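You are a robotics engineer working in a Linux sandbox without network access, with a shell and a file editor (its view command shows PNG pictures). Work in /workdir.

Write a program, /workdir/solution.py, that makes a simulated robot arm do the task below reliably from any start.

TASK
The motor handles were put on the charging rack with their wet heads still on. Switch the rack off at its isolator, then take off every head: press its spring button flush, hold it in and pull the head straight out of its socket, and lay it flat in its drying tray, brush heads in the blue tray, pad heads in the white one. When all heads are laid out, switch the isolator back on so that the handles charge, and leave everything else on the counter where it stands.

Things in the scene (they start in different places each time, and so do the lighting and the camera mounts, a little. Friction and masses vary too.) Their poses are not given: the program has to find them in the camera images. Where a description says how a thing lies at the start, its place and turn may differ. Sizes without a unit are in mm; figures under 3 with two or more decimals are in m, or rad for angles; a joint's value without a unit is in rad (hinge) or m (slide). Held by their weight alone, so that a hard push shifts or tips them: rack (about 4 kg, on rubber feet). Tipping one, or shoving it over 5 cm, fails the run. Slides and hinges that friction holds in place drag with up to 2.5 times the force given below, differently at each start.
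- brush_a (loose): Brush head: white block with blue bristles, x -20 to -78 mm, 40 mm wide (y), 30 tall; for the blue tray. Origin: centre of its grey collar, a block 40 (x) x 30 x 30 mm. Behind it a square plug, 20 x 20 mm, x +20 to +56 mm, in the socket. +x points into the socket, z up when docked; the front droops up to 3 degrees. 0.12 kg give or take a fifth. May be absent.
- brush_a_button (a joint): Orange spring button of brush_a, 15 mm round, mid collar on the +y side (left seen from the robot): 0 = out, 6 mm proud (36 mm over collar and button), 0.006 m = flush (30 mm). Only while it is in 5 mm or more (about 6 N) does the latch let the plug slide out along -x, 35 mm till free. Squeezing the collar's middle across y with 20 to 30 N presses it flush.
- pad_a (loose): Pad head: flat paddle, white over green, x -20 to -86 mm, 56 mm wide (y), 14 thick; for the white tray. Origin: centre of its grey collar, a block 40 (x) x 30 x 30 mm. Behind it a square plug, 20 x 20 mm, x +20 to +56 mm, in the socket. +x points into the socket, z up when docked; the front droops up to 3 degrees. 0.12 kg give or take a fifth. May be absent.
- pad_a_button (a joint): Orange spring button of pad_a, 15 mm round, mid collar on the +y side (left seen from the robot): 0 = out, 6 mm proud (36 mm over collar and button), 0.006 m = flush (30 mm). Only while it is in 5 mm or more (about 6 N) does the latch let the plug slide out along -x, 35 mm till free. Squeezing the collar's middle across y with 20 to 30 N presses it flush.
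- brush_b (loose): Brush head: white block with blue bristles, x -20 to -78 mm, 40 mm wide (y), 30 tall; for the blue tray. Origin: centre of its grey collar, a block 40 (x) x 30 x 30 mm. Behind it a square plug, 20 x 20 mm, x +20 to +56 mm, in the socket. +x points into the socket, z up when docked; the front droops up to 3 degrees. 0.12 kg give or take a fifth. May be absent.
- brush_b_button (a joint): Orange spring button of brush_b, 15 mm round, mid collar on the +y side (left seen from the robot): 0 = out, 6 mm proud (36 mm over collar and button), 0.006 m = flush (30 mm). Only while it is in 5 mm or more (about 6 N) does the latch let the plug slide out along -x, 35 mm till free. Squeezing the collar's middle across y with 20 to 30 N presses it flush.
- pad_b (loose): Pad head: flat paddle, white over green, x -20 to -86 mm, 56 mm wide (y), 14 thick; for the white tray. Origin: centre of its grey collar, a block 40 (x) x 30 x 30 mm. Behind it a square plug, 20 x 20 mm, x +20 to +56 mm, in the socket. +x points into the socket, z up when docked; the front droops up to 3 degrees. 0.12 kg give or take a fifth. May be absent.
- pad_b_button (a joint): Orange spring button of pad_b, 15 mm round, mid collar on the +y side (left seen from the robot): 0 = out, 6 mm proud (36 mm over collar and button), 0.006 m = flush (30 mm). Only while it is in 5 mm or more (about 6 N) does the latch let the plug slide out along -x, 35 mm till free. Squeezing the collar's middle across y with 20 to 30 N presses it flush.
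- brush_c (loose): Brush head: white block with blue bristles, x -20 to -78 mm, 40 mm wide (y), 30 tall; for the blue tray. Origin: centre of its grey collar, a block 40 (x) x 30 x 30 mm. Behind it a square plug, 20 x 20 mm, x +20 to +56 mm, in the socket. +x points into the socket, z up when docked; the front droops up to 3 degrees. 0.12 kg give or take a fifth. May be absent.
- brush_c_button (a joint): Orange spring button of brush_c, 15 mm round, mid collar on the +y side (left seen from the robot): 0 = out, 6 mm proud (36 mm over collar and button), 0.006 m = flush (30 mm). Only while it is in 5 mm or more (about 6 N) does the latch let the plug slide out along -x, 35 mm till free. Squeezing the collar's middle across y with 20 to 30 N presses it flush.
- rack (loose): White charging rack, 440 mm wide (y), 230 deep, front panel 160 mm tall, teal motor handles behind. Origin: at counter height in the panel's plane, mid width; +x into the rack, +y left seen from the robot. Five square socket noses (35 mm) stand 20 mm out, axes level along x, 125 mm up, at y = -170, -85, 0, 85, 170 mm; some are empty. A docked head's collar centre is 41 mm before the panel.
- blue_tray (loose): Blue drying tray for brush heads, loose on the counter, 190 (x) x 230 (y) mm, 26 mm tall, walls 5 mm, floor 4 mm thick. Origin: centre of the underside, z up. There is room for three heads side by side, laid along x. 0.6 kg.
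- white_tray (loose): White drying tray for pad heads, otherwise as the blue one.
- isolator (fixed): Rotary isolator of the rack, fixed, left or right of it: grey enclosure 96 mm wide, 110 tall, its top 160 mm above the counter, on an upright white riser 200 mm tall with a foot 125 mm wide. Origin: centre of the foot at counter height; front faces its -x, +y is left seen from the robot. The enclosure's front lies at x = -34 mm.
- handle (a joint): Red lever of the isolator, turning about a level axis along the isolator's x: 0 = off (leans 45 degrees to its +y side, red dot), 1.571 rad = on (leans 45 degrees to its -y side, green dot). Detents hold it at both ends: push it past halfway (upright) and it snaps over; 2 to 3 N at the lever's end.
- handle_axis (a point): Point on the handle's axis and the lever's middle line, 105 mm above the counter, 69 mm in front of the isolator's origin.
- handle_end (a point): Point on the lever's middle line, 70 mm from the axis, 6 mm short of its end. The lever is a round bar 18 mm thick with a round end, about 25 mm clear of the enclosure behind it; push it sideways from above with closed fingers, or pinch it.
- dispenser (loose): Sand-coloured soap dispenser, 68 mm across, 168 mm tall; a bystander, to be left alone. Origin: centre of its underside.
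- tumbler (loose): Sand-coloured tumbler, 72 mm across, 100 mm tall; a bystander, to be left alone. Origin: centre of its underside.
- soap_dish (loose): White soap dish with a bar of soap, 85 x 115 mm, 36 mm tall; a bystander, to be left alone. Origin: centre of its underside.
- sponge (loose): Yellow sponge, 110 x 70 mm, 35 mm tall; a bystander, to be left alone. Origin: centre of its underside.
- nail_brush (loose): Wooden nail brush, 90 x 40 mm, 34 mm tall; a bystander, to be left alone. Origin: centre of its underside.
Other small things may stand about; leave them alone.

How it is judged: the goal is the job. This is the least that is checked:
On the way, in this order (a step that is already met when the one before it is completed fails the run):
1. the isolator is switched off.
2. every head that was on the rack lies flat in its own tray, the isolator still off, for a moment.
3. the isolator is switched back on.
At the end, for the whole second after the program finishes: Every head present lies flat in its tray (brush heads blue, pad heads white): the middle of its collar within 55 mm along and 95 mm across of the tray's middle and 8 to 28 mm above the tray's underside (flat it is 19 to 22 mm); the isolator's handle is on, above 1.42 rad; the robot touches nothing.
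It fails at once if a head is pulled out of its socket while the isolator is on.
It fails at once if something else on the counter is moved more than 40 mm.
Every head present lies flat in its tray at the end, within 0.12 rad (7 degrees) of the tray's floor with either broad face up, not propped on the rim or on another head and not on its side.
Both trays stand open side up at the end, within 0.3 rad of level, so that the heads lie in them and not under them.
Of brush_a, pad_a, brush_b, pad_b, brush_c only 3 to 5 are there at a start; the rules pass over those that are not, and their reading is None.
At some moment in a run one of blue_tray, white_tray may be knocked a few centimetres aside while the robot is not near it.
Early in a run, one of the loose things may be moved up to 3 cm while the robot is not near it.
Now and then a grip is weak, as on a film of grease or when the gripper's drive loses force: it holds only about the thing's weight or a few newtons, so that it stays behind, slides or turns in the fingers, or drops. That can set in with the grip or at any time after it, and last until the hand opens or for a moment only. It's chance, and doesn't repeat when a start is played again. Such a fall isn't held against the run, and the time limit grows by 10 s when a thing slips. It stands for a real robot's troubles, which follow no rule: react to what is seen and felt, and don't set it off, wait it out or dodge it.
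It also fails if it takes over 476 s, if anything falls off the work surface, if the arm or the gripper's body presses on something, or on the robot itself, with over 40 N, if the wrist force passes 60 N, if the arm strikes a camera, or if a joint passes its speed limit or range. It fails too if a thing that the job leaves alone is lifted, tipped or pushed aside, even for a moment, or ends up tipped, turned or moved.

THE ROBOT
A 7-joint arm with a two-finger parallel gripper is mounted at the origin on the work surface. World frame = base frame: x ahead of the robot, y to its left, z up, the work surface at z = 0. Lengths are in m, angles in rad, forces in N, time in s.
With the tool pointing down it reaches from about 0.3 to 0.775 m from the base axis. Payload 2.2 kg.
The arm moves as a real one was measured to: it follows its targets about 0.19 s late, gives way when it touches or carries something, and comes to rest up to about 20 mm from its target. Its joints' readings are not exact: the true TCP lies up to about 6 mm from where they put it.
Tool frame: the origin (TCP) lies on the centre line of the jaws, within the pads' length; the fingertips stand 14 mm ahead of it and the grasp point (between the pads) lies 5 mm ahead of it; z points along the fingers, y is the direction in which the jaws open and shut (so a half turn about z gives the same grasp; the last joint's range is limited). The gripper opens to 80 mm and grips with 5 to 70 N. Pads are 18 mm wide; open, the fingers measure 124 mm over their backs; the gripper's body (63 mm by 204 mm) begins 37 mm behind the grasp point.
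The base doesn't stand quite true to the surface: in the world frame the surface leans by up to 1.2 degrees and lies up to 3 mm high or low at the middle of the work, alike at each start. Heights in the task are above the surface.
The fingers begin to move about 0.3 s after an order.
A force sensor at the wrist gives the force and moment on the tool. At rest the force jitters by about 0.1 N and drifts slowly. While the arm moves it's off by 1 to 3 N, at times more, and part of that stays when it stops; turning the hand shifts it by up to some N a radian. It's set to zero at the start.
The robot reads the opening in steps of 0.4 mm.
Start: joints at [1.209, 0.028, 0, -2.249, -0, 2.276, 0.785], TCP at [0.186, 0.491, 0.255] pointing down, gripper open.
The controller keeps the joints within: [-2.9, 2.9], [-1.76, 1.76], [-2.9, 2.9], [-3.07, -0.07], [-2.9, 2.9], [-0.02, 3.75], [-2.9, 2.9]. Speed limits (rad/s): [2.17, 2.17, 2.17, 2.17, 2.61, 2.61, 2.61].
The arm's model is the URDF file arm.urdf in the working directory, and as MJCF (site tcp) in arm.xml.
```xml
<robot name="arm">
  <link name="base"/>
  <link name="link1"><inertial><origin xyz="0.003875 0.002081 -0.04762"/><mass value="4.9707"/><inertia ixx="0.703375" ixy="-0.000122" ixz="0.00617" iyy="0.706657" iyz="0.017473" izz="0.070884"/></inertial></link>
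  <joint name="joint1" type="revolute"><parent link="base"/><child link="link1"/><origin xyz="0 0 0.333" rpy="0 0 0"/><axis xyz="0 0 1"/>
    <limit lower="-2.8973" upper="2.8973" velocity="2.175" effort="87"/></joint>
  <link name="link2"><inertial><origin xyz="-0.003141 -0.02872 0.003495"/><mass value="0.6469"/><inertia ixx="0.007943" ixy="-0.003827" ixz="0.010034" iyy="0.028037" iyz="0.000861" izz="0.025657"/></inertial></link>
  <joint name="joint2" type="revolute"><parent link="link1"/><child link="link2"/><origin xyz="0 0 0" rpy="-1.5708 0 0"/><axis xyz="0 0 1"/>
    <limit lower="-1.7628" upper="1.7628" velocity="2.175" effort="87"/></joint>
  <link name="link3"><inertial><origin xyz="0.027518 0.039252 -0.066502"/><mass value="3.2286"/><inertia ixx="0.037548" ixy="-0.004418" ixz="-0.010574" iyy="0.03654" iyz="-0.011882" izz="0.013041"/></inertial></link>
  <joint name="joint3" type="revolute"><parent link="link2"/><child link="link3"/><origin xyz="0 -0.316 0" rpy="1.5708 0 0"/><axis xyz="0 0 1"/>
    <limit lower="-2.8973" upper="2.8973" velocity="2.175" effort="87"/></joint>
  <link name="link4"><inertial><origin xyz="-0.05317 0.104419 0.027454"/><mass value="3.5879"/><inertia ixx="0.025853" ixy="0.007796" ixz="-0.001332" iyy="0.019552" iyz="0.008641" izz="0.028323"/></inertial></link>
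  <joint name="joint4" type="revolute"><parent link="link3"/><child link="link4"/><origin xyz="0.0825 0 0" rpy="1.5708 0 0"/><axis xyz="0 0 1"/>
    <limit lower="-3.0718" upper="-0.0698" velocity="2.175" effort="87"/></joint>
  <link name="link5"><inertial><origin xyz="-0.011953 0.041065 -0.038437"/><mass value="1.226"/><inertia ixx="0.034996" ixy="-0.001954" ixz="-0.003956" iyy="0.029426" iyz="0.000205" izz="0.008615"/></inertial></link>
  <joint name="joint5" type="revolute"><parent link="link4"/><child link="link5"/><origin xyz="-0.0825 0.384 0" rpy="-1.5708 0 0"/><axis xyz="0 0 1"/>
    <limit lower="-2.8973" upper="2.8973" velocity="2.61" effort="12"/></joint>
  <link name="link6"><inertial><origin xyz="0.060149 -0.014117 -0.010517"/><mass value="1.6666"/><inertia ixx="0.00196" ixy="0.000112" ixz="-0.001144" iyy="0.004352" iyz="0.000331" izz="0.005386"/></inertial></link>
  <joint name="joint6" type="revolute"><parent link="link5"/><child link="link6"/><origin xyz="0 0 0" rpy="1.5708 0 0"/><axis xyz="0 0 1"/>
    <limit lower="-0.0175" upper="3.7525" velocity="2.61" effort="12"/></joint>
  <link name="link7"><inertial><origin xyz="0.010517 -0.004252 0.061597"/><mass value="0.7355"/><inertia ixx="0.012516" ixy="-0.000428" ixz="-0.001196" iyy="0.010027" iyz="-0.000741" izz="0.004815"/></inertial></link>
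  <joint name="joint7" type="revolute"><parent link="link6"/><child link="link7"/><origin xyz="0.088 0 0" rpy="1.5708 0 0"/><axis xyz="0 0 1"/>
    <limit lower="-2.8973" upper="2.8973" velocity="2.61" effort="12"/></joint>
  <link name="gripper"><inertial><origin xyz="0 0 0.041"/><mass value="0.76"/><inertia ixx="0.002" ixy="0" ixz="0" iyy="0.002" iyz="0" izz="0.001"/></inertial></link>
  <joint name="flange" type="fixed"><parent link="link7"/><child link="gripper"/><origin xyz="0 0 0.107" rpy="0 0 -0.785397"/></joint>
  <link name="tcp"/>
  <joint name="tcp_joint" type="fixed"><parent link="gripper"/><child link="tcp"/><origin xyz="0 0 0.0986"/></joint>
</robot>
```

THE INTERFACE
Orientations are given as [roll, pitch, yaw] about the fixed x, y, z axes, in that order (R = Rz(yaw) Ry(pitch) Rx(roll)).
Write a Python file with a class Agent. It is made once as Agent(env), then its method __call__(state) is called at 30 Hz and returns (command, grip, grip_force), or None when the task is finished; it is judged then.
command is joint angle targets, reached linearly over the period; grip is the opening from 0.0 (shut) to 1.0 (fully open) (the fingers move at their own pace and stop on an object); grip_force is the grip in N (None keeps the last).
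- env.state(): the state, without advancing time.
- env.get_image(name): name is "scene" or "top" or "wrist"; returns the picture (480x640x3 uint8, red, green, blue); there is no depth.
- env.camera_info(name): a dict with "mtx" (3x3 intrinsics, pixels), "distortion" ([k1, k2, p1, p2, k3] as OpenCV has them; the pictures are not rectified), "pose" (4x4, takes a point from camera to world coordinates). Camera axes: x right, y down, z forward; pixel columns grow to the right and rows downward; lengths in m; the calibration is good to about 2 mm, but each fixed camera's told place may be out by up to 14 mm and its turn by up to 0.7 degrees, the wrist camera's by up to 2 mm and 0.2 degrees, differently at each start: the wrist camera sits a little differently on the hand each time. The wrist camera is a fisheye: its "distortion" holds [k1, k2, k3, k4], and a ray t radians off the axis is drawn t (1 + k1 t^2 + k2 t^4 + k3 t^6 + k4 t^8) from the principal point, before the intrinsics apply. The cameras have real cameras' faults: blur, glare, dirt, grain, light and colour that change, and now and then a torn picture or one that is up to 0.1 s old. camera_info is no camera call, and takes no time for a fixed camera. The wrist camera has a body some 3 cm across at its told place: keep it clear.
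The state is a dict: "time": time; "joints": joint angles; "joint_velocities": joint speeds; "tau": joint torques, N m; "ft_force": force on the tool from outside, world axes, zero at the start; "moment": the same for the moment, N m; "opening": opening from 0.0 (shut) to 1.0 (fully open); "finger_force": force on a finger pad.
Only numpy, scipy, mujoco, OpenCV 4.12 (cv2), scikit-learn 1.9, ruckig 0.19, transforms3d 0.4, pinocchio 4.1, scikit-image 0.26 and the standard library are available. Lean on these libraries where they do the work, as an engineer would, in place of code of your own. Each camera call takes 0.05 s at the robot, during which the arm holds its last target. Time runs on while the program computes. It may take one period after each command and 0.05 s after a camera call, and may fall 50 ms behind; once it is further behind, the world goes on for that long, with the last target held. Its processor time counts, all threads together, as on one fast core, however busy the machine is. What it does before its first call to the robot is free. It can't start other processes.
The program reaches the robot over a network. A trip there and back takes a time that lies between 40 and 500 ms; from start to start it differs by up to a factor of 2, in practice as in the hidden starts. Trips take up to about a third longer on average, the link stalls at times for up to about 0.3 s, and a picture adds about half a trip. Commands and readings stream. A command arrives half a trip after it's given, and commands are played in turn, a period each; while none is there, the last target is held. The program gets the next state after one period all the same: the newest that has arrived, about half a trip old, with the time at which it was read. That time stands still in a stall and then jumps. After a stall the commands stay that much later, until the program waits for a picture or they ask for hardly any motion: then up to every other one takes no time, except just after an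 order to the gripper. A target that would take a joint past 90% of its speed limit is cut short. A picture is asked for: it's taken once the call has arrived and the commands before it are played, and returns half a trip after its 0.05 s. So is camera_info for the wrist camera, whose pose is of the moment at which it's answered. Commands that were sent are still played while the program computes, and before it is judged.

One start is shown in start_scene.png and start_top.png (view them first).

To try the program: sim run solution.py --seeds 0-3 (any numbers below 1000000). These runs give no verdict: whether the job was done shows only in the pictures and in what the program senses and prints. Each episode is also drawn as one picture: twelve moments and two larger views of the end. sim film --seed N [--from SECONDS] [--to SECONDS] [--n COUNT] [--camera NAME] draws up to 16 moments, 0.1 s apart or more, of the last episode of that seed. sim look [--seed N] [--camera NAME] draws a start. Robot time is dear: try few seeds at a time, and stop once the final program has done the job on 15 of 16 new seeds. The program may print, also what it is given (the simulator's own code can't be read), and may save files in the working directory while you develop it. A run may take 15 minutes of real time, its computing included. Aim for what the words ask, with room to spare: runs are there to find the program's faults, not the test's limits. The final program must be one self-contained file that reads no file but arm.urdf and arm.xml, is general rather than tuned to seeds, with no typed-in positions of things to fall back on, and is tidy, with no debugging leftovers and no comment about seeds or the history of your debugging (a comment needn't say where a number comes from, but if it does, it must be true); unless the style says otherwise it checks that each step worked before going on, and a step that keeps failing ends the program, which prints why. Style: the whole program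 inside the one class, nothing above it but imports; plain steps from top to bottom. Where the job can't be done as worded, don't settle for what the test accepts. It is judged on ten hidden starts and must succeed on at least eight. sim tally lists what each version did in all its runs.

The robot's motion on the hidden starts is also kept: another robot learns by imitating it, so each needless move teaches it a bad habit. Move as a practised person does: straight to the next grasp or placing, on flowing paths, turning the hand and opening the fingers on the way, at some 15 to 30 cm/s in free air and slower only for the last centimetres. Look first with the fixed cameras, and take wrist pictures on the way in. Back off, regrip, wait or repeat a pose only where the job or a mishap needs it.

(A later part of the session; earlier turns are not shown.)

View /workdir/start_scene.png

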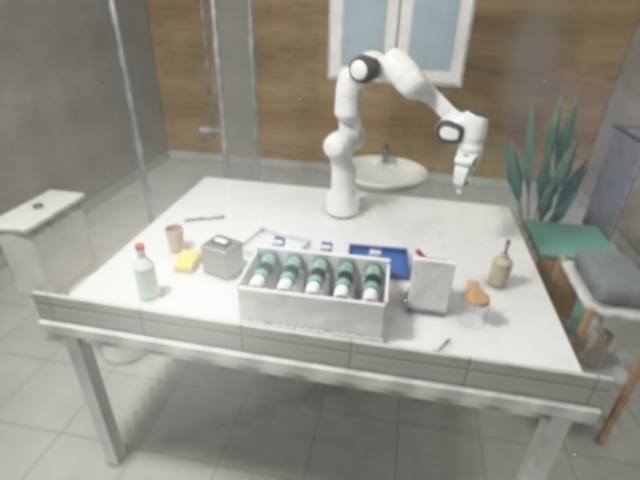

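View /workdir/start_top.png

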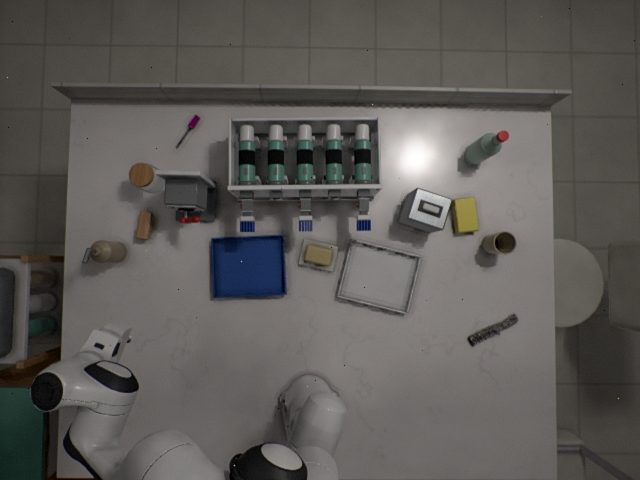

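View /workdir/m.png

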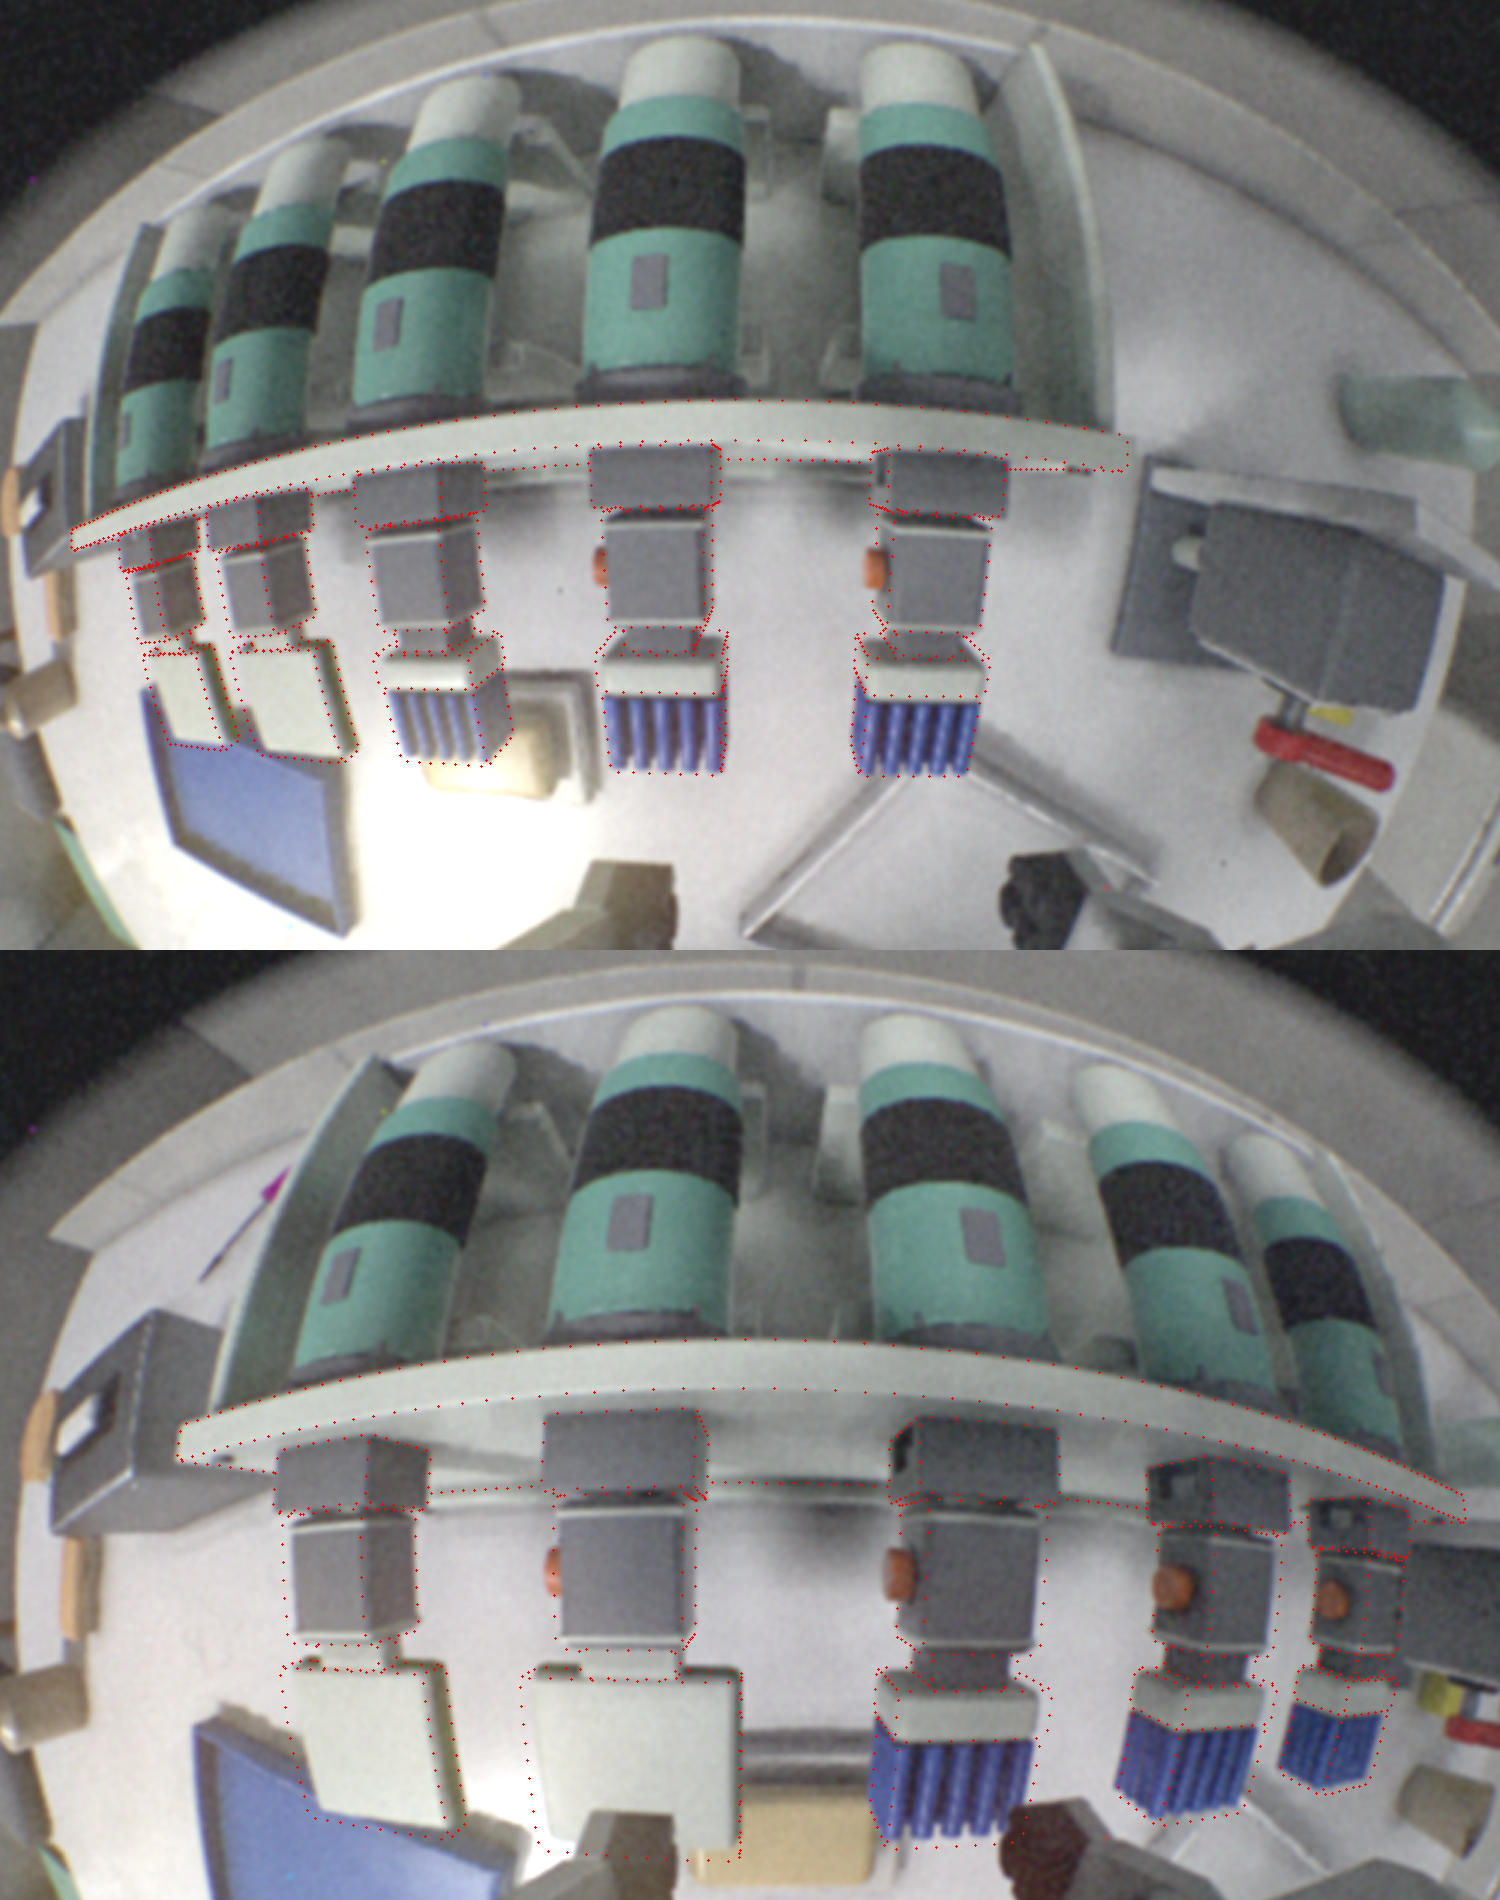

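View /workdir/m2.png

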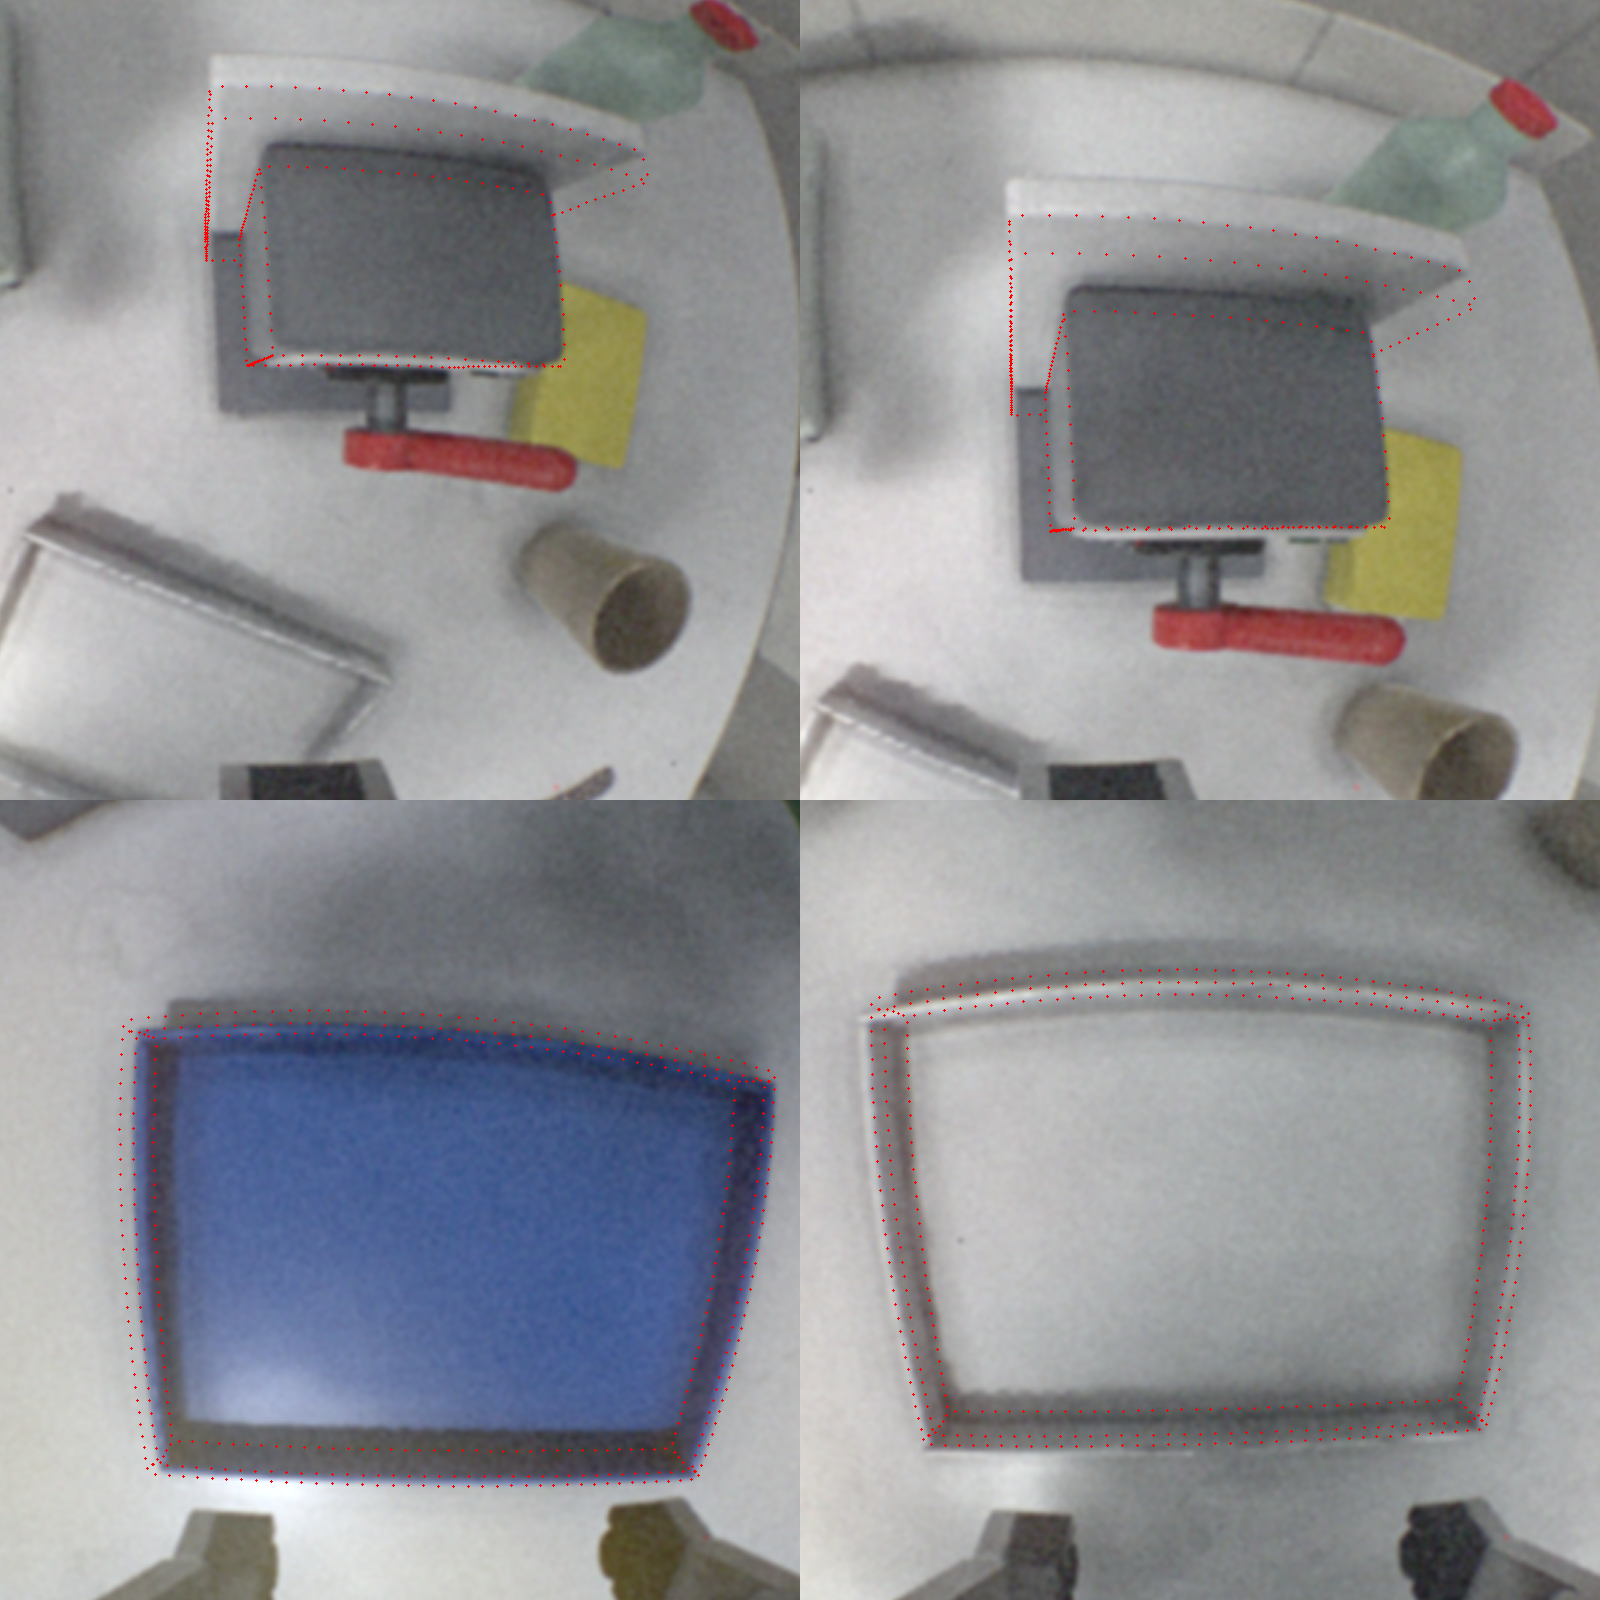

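```bash
cd /workdir; cat > t6.py <<'E'
exec(open('t5.py').read().split('ims=[]')[0])
for i in (2,3,4,5,6):
    s=S(i); T=V.frame([.637,-.027,0],.082)
    T1,q=V.refine(s,[(V.rack_model,I)],T,[.01,.01,.01,.015,.01,.03],widths=(6,4,3,2,2,2))
    print(i,pp(V,T1@V.frame([-.041,0,.125])),q)
    parts=[(V.head_model[k],V.frame([0,y,0],0,-.04)) for k,y in zip(['brush']*3+['pad']*2,V.SLOTS)]
    T2,q=V.refine(s,parts,T1@V.frame([-.041,0,.122]),[.01,.01,.01,.015,.05,.03],[(V.rack_model.spans,T1)],widths=(6,4,3,2,2,2))
    print('   ',pp(V,T2),q)
ims=[]
V.isolator_model=V.model([(-34,42,-48,48,50,160,'grey'),(42,54,-62.5,62.5,0,200,None),(-50,42,-62.5,62.5,0,8,None)])
lev=V.model([(-9,9,-9,9,-12,76,None)])
parts=[(V.isolator_model,I),(lev,V.frame([-.069,0,.105],0,0,np.pi/4))]
for i in (0,1,2,3):
    s=S(i); T2,q=V.refine(s,parts[:1],V.frame([.621,-.409,-.002],.02),[.01,.01,.01,.01,.01,.05],widths=(8,6,4,3,2,2)); print(pp(V,T2),q)
    im=canvas(s,4);draw(V,im,s,parts,T2,s=4);ims.append(im[250:1150,1100:1950] if i<2 else im[500:1400,1600:2450])
cv2.imwrite('m2.png',np.vstack([np.hstack(ims[:2]),np.hstack(ims[2:])]))
E
python t6.py
```

View /workdir/m2.png

```text
2 [595.4  -30.9  125.7   -0.63  -0.44   4.72] 0.8575
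    [593.8  -29.7  123.7   -0.71  -4.7    4.76] 0.6627737226277373
3 [595.   -30.6  126.    -0.64  -0.3    4.68] 0.8831168831168831
    [594.5  -29.5  122.8   -1.37  -1.46   5.55] 0.6359712230215827
4 [594.8  -29.8  126.6   -0.41  -0.19   4.69] 0.9345454545454546
    [592.5  -30.4  121.8   -0.54  -1.35   4.76] 0.6045197740112994
5 [594.6  -29.7  126.5   -0.43  -0.2    4.71] 0.9301470588235294
    [594.5  -29.6  122.3   -0.62   1.14   4.72] 0.5675675675675675
6 [594.5  -29.7  127.1   -0.51   0.07   4.74] 0.8766816143497758
    [594.6  -30.2  122.6   -0.73  -1.34   4.45] 0.6253968253968254
[ 620.4  -411.3     9.2    -0.72    0.3     1.32] 0.6222222222222222
[ 617.8  -411.3    -2.2    -0.26    0.18    0.66] 0.5739644970414202
[ 623.3  -407.1     3.7    -0.07    0.04    0.74] 0.6113074204946997
[ 624.6  -409.3     3.      0.05   -0.36    0.83] 0.5343137254901961
```

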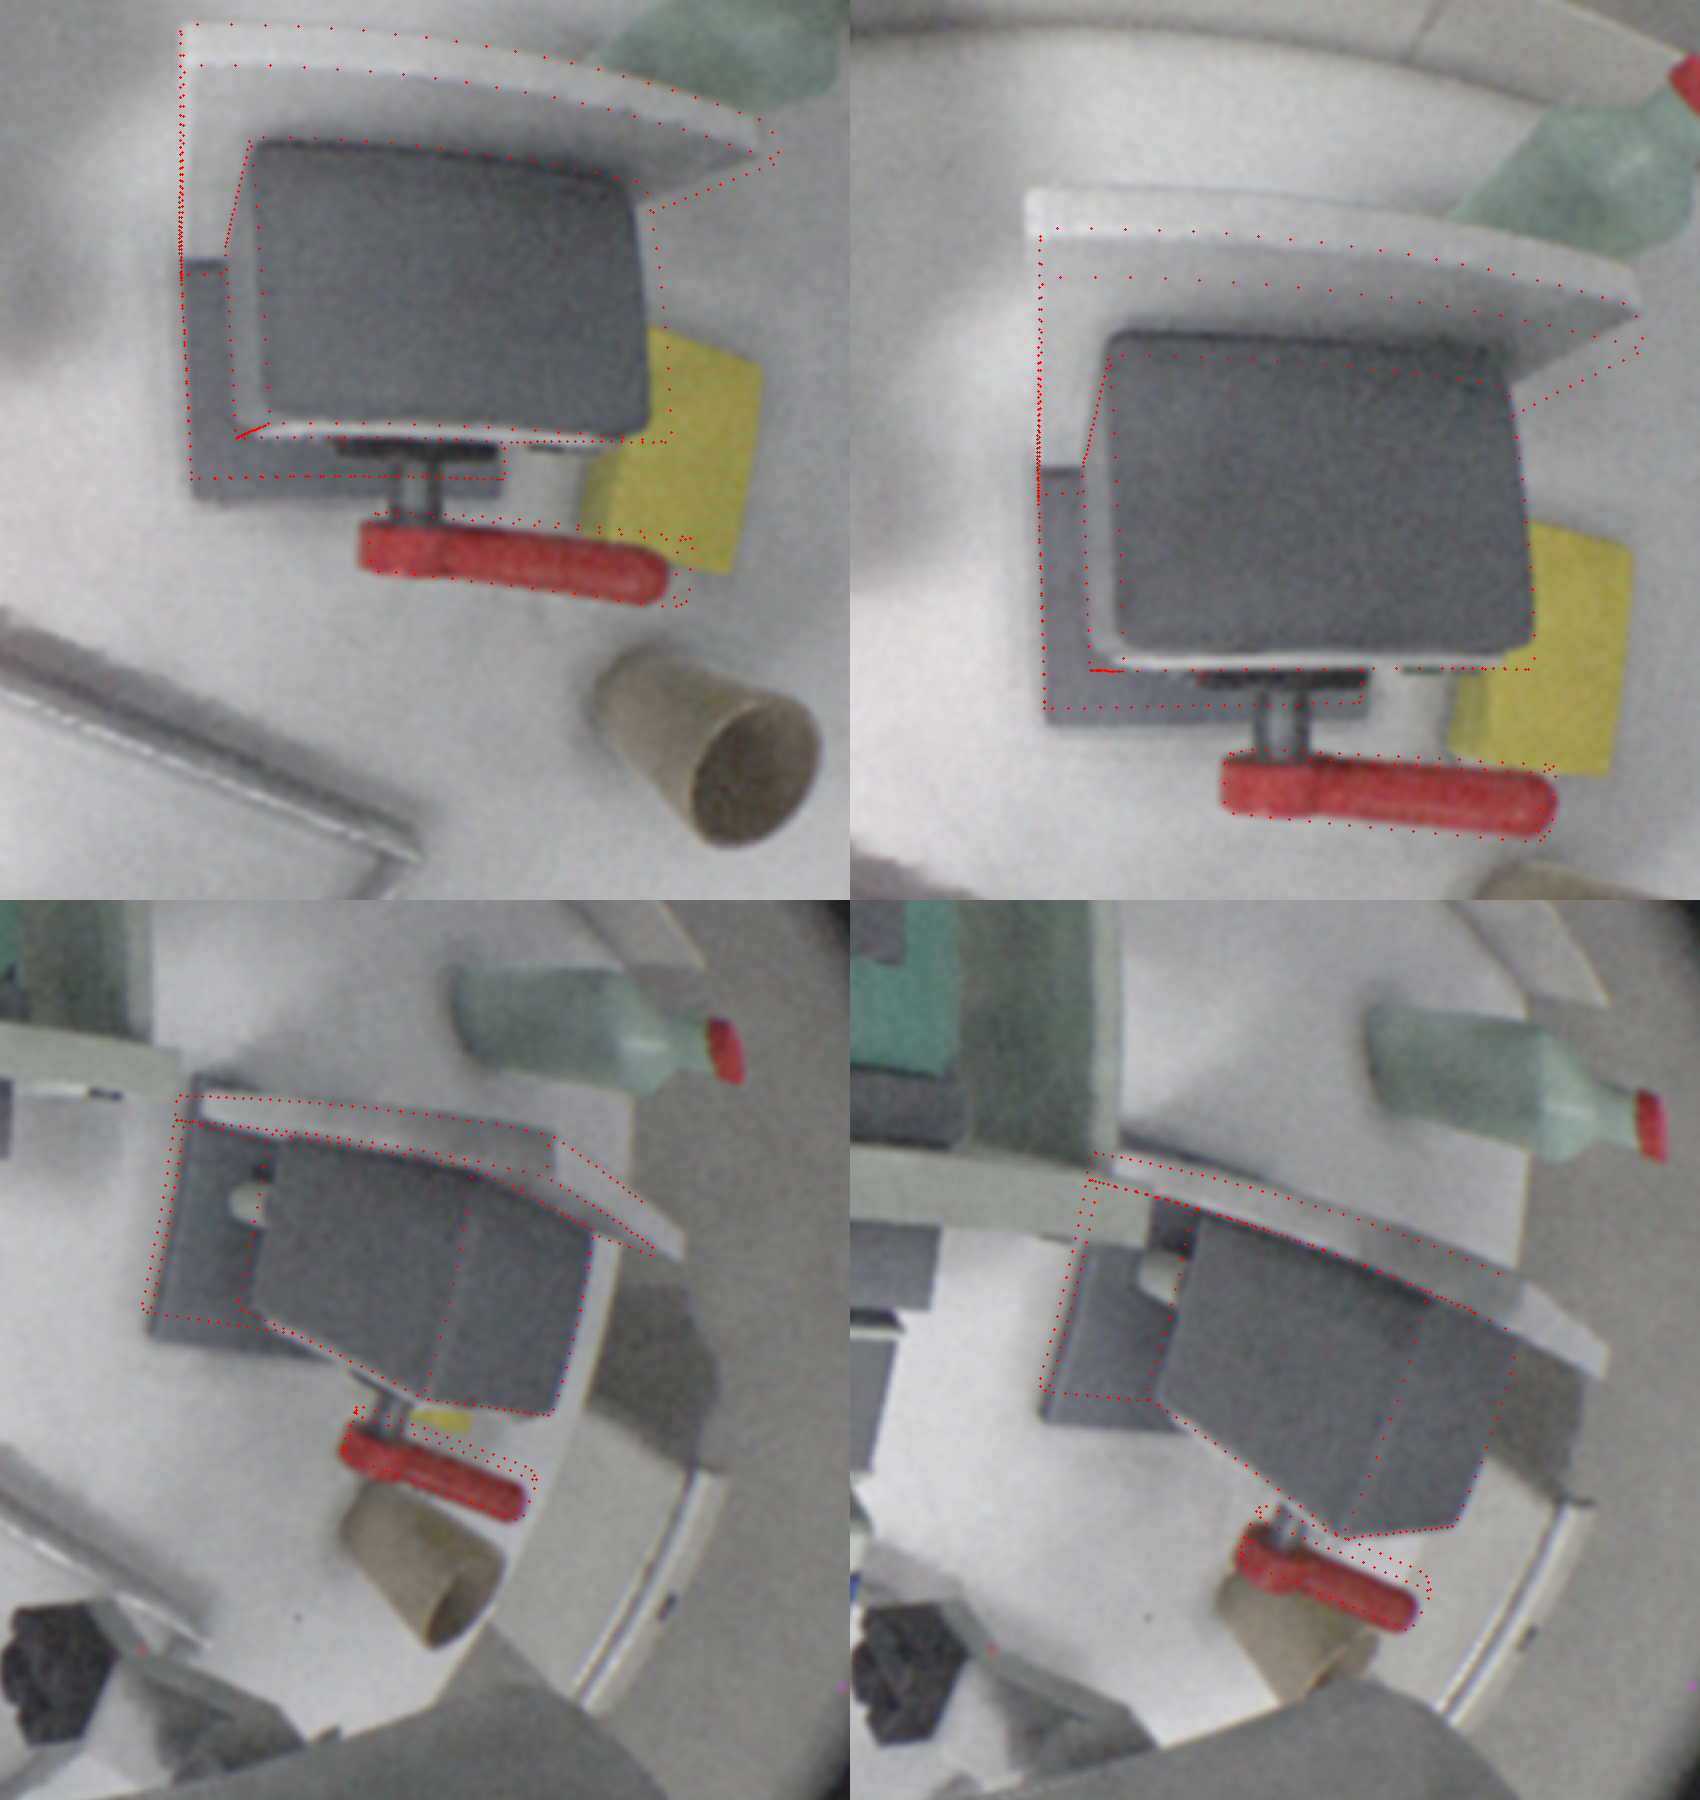

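```bash
cd /workdir; cat > t7.py <<'E'
exec(open('t5.py').read().split('ims=[]')[0])
import itertools
SS=[S(i) for i in range(4)];res=[]
lev=V.model([(-9,9,-7,7,-12,70,None)])
for f,b,w,ft in itertools.product((-34,-32,-30),(44,46,48,50),(47,48),(-60,-55)):
    m=V.model([(f,b,-w,w,50,160,'grey'),(b,b+12,-62.5,62.5,10,200,None),(ft,b+12,-62.5,62.5,0,10,None)])
    parts=[(m,I),(lev,V.frame([-.069,0,.105],0,0,np.pi/4))]
    r=[V.refine(s,parts,V.frame([.619,-.409,.003],.015),[.01,.01,.01,.005,.005,.05],widths=(6,4,3,2,2)) for s in SS]
    res.append((np.mean([x[1] for x in r]),(f,b,w,ft),[x[0] for x in r],parts))
res.sort(key=lambda r:-r[0])
for r in res[:6]: print(r[:2],[pp(V,T)[[0,1,2,5]] for T in r[2]])
ims=[]
for i,s in enumerate(SS):
    im=canvas(s,4);draw(V,im,s,res[0][3],res[0][2][i],s=4);ims.append(im[250:1150,1100:1950] if i<2 else im[500:1400,1600:2450])
cv2.imwrite('m2.png',cv2.resize(np.vstack([np.hstack(ims[:2]),np.hstack(ims[2:])]),None,fx=.7,fy=.7,interpolation=cv2.INTER_AREA))
E
python t7.py
```

View /workdir/m2.png

```text
(np.float64(0.7118567761888819), (-30, 50, 47, -60)) [array([ 617.9 , -411.1 ,    1.2 ,    1.53]), array([ 619.2 , -411.1 ,    0.2 ,    1.06]), array([ 618.4 , -414.3 ,    0.3 ,    0.13]), array([ 616.  , -418.8 ,   -4.5 ,    0.23])]
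(np.float64(0.7054458035266533), (-30, 50, 48, -60)) [array([ 617.9, -411.6,    1.5,    1.6]), array([ 619.1 , -411.4 ,    1.4 ,    1.29]), array([ 618.4 , -414.8 ,   -0.4 ,   -0.04]), array([ 616.  , -418.5 ,   -4.5 ,    0.31])]
(np.float64(0.6849925208116578), (-32, 48, 48, -60)) [array([ 619.4 , -411.5 ,    2.6 ,    1.71]), array([ 620.4 , -411.2 ,    2.9 ,    0.93]), array([ 619.3 , -414.4 ,    0.  ,   -0.57]), array([ 617.9 , -415.6 ,   -0.2 ,    0.21])]
(np.float64(0.6807366852106584), (-30, 46, 48, -60)) [array([ 617.4 , -411.2 ,    8.6 ,    1.69]), array([ 619.1 , -411.1 ,    6.6 ,    1.31]), array([ 620.1 , -405.6 ,    4.3 ,    0.18]), array([ 619.4 , -412.8 ,    2.4 ,    0.21])]
(np.float64(0.6796640375626037), (-34, 50, 47, -60)) [array([ 619.  , -411.3 ,    0.2 ,    1.43]), array([ 619.4 , -411.1 ,   -0.3 ,    0.96]), array([ 618.4 , -414.3 ,    0.2 ,    0.13]), array([ 615.9, -419.1,   -5.2,    0.2])]
(np.float64(0.6779961651013995), (-30, 50, 48, -55)) [array([ 617.1 , -411.6 ,    2.4 ,    1.71]), array([ 618.6 , -411.4 ,    1.8 ,    1.39]), array([ 617.5 , -415.  ,   -0.7 ,    0.29]), array([ 616.1 , -417.6 ,   -3.4 ,    0.45])]
```

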